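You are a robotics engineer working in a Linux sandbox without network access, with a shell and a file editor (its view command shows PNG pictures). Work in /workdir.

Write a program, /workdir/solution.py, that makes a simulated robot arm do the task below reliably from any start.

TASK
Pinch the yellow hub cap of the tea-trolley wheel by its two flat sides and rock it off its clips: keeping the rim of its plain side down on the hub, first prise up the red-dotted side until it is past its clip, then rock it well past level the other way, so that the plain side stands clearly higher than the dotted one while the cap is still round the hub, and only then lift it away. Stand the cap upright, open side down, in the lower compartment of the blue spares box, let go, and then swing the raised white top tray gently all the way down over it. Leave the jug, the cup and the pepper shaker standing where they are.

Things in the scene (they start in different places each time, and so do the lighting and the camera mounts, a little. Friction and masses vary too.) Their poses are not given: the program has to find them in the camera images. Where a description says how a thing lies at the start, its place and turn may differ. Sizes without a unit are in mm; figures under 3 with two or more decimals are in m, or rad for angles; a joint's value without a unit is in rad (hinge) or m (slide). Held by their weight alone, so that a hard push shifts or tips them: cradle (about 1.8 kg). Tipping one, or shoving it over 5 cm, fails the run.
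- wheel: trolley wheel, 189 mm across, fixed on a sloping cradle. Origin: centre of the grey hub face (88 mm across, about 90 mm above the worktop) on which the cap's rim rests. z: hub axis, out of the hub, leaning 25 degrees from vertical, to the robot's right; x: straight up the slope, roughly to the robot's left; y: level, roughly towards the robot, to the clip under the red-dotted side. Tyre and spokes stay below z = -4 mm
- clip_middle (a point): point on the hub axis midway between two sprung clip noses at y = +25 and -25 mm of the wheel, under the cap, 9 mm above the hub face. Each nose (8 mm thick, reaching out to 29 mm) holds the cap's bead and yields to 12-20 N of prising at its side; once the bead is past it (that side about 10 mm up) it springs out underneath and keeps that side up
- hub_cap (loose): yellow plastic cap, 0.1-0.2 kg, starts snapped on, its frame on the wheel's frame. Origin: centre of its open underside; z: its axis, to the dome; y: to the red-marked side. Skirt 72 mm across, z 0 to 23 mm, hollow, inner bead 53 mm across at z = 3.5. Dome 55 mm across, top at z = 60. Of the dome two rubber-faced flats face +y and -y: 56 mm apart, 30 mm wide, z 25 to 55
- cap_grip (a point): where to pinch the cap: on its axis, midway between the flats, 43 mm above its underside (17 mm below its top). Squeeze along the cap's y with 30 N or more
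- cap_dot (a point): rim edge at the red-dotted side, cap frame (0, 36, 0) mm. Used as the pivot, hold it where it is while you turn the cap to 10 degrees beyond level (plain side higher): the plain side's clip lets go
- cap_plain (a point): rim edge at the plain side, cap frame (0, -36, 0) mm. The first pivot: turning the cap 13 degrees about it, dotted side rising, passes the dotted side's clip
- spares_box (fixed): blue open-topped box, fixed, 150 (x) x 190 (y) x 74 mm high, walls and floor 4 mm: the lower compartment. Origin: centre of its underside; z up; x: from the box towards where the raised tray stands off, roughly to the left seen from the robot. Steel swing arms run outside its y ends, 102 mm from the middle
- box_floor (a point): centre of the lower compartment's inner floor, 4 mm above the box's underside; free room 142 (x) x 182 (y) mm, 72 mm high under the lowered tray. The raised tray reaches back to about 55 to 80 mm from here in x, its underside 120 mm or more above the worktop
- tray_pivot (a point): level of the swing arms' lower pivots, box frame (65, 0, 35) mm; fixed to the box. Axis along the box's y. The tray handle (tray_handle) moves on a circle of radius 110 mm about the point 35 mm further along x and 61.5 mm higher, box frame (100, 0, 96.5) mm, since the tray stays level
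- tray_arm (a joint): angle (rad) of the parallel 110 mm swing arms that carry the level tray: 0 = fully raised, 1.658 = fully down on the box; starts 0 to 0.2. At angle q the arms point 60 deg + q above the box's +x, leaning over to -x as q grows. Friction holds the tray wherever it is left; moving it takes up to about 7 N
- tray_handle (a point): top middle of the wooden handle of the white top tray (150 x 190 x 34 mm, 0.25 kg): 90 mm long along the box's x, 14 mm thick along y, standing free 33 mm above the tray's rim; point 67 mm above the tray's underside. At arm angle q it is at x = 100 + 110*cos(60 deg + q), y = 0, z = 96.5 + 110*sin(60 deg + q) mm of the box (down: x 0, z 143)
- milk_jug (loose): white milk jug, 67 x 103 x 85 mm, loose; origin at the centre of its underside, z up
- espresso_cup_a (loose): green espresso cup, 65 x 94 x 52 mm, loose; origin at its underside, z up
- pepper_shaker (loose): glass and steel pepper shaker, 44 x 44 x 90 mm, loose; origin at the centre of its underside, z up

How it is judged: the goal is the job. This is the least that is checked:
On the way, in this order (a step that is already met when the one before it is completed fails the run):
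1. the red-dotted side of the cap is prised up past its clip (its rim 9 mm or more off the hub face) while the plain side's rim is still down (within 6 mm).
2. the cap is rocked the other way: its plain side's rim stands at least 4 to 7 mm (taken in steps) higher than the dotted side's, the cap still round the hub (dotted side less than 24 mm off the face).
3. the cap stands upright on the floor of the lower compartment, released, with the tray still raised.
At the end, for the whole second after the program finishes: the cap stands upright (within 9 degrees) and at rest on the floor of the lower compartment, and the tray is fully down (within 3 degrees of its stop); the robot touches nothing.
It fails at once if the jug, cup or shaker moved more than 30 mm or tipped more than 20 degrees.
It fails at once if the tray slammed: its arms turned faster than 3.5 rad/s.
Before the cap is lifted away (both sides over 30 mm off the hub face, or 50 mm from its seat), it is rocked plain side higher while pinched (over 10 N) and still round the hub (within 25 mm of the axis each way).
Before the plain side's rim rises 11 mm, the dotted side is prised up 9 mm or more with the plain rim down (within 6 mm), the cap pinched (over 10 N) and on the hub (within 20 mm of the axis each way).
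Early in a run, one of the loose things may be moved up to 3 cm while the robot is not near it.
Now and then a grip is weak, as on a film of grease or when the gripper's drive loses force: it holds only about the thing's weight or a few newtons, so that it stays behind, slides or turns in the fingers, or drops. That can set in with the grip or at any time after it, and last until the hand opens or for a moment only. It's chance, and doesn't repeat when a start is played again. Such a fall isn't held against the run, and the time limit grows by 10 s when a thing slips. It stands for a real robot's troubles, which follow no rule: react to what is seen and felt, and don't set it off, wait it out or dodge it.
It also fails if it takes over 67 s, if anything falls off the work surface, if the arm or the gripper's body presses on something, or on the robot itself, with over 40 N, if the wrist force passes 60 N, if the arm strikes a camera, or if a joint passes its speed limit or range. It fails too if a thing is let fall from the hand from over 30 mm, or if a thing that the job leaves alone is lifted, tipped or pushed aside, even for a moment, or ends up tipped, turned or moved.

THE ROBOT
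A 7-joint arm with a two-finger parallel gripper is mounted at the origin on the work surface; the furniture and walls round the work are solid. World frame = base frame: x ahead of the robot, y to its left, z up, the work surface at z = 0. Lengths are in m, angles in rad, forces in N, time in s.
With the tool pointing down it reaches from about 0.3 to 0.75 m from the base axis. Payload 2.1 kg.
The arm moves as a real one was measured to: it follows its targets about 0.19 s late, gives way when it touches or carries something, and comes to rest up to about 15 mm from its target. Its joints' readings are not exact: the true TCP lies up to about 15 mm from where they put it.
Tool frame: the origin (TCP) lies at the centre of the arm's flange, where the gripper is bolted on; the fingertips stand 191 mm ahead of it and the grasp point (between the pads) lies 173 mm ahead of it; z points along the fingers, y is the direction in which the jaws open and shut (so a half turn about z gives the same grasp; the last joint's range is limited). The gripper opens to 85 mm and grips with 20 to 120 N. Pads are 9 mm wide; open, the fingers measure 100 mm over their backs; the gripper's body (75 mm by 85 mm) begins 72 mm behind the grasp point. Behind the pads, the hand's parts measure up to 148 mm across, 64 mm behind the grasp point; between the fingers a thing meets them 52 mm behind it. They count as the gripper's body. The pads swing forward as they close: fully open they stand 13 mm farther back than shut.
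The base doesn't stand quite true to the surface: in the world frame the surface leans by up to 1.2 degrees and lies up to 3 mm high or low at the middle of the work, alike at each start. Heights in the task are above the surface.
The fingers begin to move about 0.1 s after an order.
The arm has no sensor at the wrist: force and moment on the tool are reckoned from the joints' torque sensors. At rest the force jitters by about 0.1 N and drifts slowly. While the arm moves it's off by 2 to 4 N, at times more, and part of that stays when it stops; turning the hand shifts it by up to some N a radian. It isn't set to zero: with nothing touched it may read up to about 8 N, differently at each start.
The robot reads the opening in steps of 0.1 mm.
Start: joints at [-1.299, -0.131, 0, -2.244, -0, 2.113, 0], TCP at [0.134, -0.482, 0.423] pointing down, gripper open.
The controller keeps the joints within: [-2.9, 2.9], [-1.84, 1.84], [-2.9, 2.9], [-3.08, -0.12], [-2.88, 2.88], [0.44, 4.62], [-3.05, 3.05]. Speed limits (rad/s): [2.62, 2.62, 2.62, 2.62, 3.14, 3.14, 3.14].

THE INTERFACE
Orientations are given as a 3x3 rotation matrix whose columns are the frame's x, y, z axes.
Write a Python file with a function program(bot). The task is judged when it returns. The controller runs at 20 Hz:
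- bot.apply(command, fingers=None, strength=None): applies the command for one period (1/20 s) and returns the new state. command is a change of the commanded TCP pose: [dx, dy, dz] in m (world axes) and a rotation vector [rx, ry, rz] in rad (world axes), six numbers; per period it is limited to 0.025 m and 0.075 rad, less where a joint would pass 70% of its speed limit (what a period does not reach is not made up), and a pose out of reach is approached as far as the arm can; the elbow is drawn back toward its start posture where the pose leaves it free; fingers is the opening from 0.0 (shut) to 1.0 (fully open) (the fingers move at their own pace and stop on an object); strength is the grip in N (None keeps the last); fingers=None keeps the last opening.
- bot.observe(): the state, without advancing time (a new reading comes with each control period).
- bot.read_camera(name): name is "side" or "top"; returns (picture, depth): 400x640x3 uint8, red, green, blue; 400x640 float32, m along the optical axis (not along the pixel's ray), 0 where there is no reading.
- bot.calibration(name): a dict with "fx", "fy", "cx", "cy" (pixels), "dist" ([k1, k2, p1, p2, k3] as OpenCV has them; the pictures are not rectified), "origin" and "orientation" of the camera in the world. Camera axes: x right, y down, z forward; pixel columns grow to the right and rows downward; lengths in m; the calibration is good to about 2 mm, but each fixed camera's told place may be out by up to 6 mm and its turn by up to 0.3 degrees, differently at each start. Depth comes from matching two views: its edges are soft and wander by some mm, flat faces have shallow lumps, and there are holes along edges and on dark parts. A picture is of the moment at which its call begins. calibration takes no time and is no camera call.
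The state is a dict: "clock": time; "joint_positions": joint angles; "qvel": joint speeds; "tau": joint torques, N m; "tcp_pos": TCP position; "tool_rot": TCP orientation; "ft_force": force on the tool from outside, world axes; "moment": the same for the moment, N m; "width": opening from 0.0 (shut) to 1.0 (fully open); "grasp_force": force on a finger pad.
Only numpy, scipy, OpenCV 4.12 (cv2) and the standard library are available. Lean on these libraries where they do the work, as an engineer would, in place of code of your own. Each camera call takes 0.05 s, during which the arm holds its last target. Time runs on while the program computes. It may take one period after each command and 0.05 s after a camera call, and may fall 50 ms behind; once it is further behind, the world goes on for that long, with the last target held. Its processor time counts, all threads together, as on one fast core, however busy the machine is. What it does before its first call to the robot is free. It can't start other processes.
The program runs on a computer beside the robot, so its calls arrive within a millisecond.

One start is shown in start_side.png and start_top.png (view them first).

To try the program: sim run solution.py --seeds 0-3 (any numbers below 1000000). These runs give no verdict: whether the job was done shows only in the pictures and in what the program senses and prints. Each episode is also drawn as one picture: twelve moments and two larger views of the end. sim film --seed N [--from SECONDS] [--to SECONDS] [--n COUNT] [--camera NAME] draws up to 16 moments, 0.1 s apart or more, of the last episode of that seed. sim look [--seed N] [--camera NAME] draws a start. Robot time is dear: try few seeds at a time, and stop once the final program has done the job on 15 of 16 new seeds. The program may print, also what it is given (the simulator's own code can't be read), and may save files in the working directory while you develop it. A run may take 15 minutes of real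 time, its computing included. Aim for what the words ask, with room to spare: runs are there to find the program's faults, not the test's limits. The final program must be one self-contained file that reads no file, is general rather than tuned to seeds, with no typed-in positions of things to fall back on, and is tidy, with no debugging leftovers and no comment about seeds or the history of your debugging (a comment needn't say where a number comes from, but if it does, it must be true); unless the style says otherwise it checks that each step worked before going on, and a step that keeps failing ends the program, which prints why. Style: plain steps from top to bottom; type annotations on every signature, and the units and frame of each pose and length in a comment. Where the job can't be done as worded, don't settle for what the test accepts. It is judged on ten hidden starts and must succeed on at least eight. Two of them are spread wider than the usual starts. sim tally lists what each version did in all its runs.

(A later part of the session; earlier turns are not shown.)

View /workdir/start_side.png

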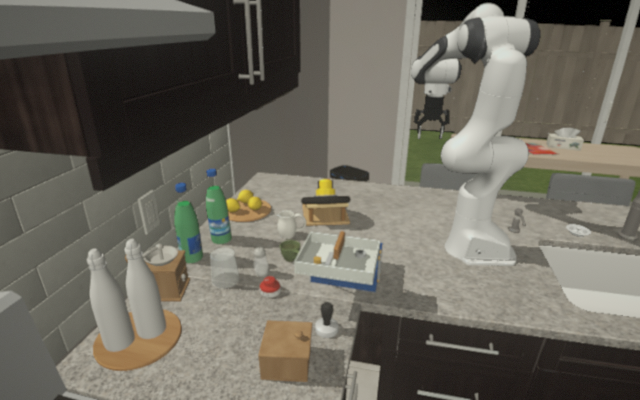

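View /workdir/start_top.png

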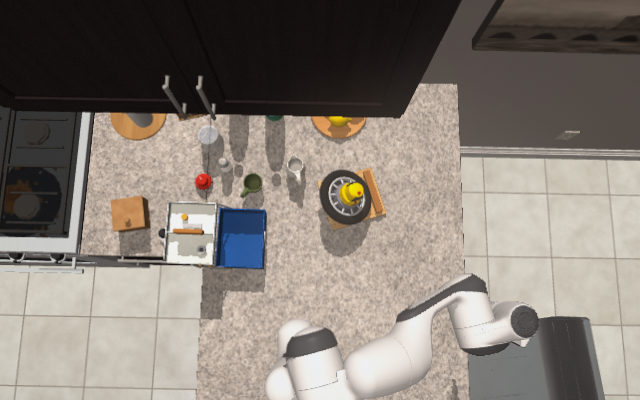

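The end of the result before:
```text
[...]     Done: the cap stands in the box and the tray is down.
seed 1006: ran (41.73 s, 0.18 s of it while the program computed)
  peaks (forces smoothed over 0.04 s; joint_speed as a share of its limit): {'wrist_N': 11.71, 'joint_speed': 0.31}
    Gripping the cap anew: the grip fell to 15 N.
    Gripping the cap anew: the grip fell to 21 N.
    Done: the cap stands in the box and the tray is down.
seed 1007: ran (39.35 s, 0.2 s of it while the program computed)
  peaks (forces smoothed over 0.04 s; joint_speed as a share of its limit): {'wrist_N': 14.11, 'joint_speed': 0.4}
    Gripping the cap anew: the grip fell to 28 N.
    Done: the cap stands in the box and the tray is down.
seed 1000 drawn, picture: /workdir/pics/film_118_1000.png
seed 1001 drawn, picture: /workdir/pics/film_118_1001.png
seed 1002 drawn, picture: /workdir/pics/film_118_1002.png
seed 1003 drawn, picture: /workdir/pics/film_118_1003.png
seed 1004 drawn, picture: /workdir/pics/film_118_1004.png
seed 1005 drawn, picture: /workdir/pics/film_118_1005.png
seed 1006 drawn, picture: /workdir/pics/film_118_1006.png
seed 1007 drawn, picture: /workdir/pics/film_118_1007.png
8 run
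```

```bash
cd /workdir; sim run solution.py --seeds 1008-1015 | grep -v -e printed -e drawn; python3 - <<'E'
import cv2,glob,numpy as np
W=[]
for s in range(1000,1016):
    im=cv2.imread(sorted(glob.glob('pics/film_*_%d.png'%s))[-1])
    a=cv2.resize(im[85:185,50:190],(240,172),interpolation=cv2.INTER_CUBIC); b=cv2.resize(im[675+170:675+370,700:980],(240,172),interpolation=cv2.INTER_AREA)
    c=cv2.resize(im[675+140:675+330,140:480],(480,268),interpolation=cv2.INTER_CUBIC)
    t=np.vstack([np.hstack([a,b]),c]); cv2.putText(t,str(s),(3,190),0,.6,(0,255,255),2); W.append(t)
cv2.imwrite('z.png',np.vstack([np.hstack(W[i:i+4]) for i in range(0,16,4)]))
E
```

View /workdir/z.png

```text
seed 1008: ran (35.6 s, 0.2 s of it while the program computed)
  peaks (forces smoothed over 0.04 s; joint_speed as a share of its limit): {'wrist_N': 11.79, 'joint_speed': 0.39}
    Done: the cap stands in the box and the tray is down.
seed 1009: ran (35.45 s, 0.2 s of it while the program computed)
  peaks (forces smoothed over 0.04 s; joint_speed as a share of its limit): {'wrist_N': 14.19, 'joint_speed': 0.33}
    Done: the cap stands in the box and the tray is down.
seed 1010: ran (36.04 s, 0.19 s of it while the program computed)
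  peaks (forces smoothed over 0.04 s; joint_speed as a share of its limit): {'wrist_N': 10.44, 'joint_speed': 0.37}
    Done: the cap stands in the box and the tray is down.
seed 1011: ran (35.84 s, 0.24 s of it while the program computed)
  peaks (forces smoothed over 0.04 s; joint_speed as a share of its limit): {'wrist_N': 13.82, 'joint_speed': 0.3}
    Done: the cap stands in the box and the tray is down.
seed 1012: ran (35.6 s, 0.25 s of it while the program computed)
  peaks (forces smoothed over 0.04 s; joint_speed as a share of its limit): {'wrist_N': 16.31, 'joint_speed': 0.46}
    Done: the cap stands in the box and the tray is down.
seed 1013: ran (39.96 s, 0.21 s of it while the program computed)
  peaks (forces smoothed over 0.04 s; joint_speed as a share of its limit): {'wrist_N': 12.72, 'joint_speed': 0.32}
    Gripping the cap anew: the grip fell to 24 N.
    Done: the cap stands in the box and the tray is down.
seed 1014: ran (37.23 s, 0.18 s of it while the program computed)
  peaks (forces smoothed over 0.04 s; joint_speed as a share of its limit): {'wrist_N': 11.04, 'joint_speed': 0.34}
    Done: the cap stands in the box and the tray is down.
seed 1015: ran (37.35 s, 0.2 s of it while the program computed)
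  peaks (forces smoothed over 0.04 s; joint_speed as a share of its limit): {'wrist_N': 12.05, 'joint_speed': 0.33}
    Done: the cap stands in the box and the tray is down.
8 run
```

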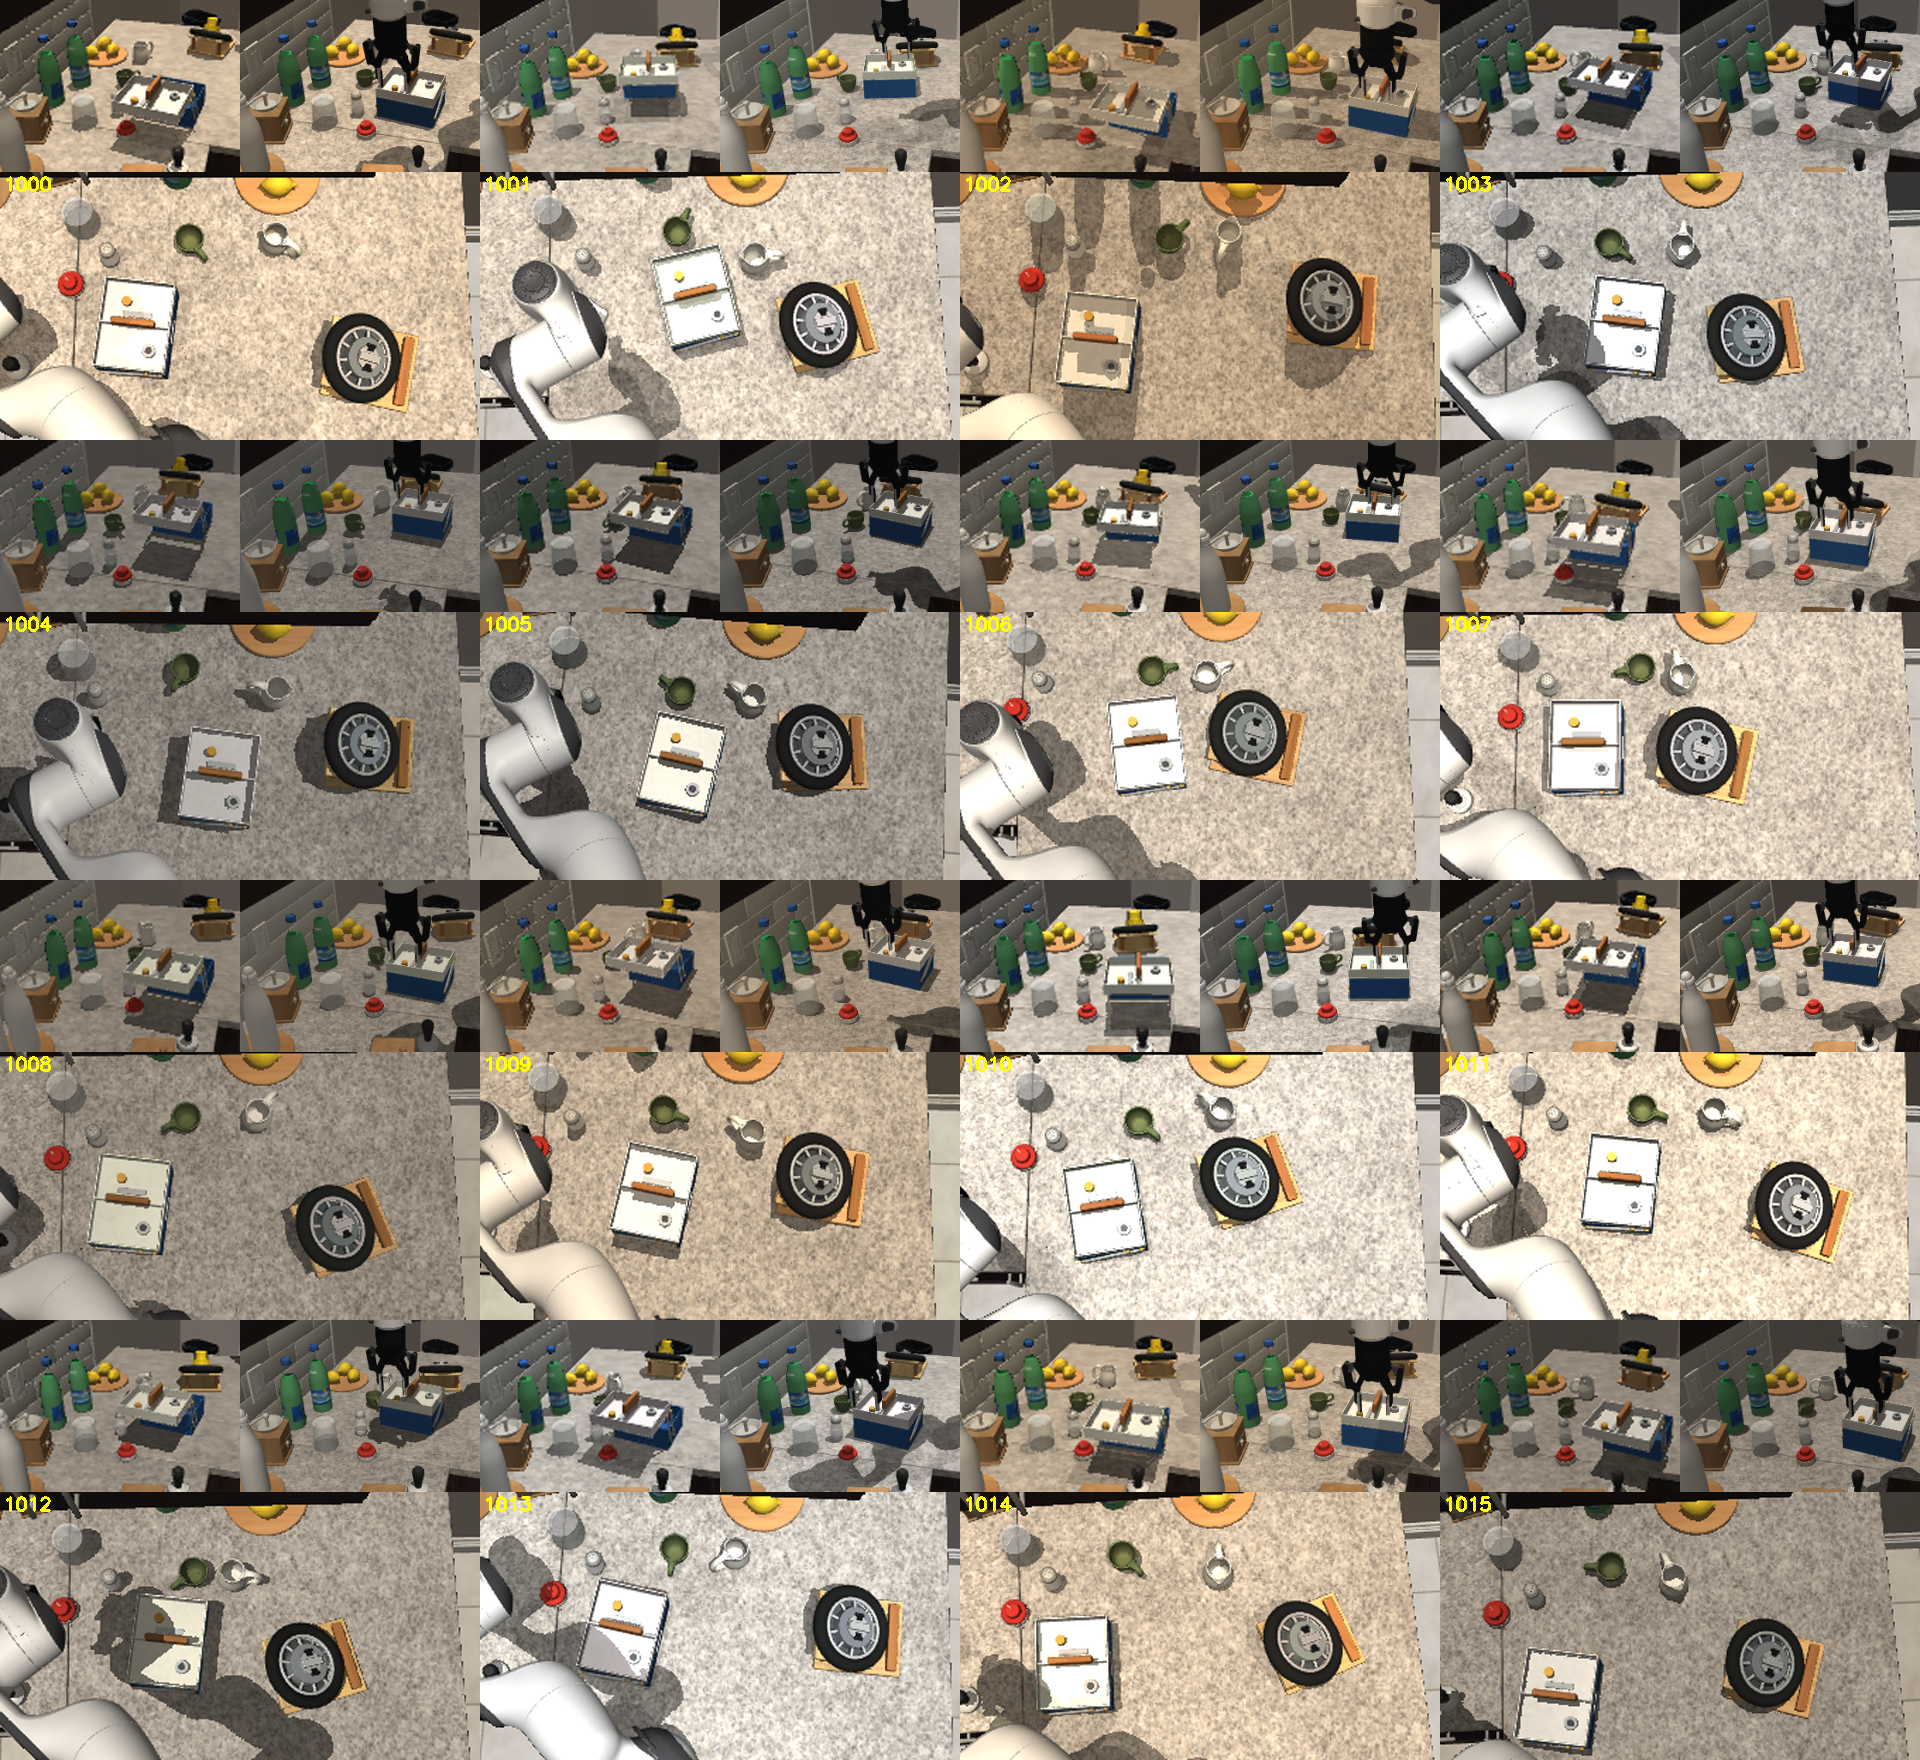

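```bash
cd /workdir; python3 - <<'E'
import ast,numpy as np,solution as S
class Mock:
    def __init__(s): s.T=S.shift(.45,.3,.43)@S.turn(z=np.pi/2)@S.FACING; s.w=1.; s.f=0.
    def observe(s): return dict(tcp_pos=s.T[:3,3].copy(),tool_rot=s.T[:3,:3].copy(),ft_force=np.zeros(3),width=s.w,grasp_force=s.f)
    def apply(s,c,fingers=None,strength=None):
        s.T=S.displaced(s.T,np.asarray(c))
        if fingers is not None: s.w=max(fingers,.62); s.f=84. if fingers<.62 else 0.
        return s.observe()
for yaw in (66,100,-100,10):
    a=S.Arm(Mock()); held=S.pick_up_cap(a,np.eye(4),S.shift(.45,0,.004)@S.turn(z=np.radians(yaw)))
    print(yaw,held[:3,3].round(3),a.hand[:3,3].round(3),a.hand[:3,1].round(2))
t=ast.parse(open('solution.py').read())
print('unannotated:',[f.name for f in ast.walk(t) if isinstance(f,ast.FunctionDef) and (f.returns is None or any(a.annotation is None and a.arg!='self' for a in f.args.args))])
E
grep -n -i -e dbg -e seed -e 'open(' solution.py; wc -l solution.py; sim tally | tail -4
mkdir -p dev && mv core.py job*.py wrap.py inj.py two.py per.py e1.py grab.py pl.py v*.py t[0-9]*.py d[0-9].py dev.py *.sh z*.png T.png S.png data dev/; rm -rf __pycache__; ls
```

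```text
66 [0.    0.    0.045] [0.45  0.    0.054] [-0.91  0.41  0.  ]
100 [ 0.    -0.     0.045] [0.45  0.    0.054] [-0.98 -0.17 -0.  ]
-100 [0.    0.    0.045] [0.45  0.    0.054] [-0.98  0.17 -0.  ]
10 [-0.    -0.     0.045] [0.45  0.    0.054] [ 0.17 -0.98  0.  ]
unannotated: []
848 solution.py
version 24, grab.py: 30 runs, on seeds 120-149; peak wrist force 0 N, highest fall 0 mm, largest shift of a thing to be left alone 0 mm
version 25, dev.py: 5 runs, on seeds 134-135,138,145,149; peak wrist force 13 N, highest fall 0 mm, largest shift of a thing to be left alone 0 mm
version 26, d1.py: 1 runs, on seeds 300; peak wrist force 9 N, highest fall 0 mm, largest shift of a thing to be left alone 0 mm
version 27, solution.py as it stands: 16 runs, on seeds 1000-1015; peak wrist force 17 N, highest fall 1 mm, largest shift of a thing to be left alone 0 mm
dev
pics
solution.py
start_side.png
start_top.png
```

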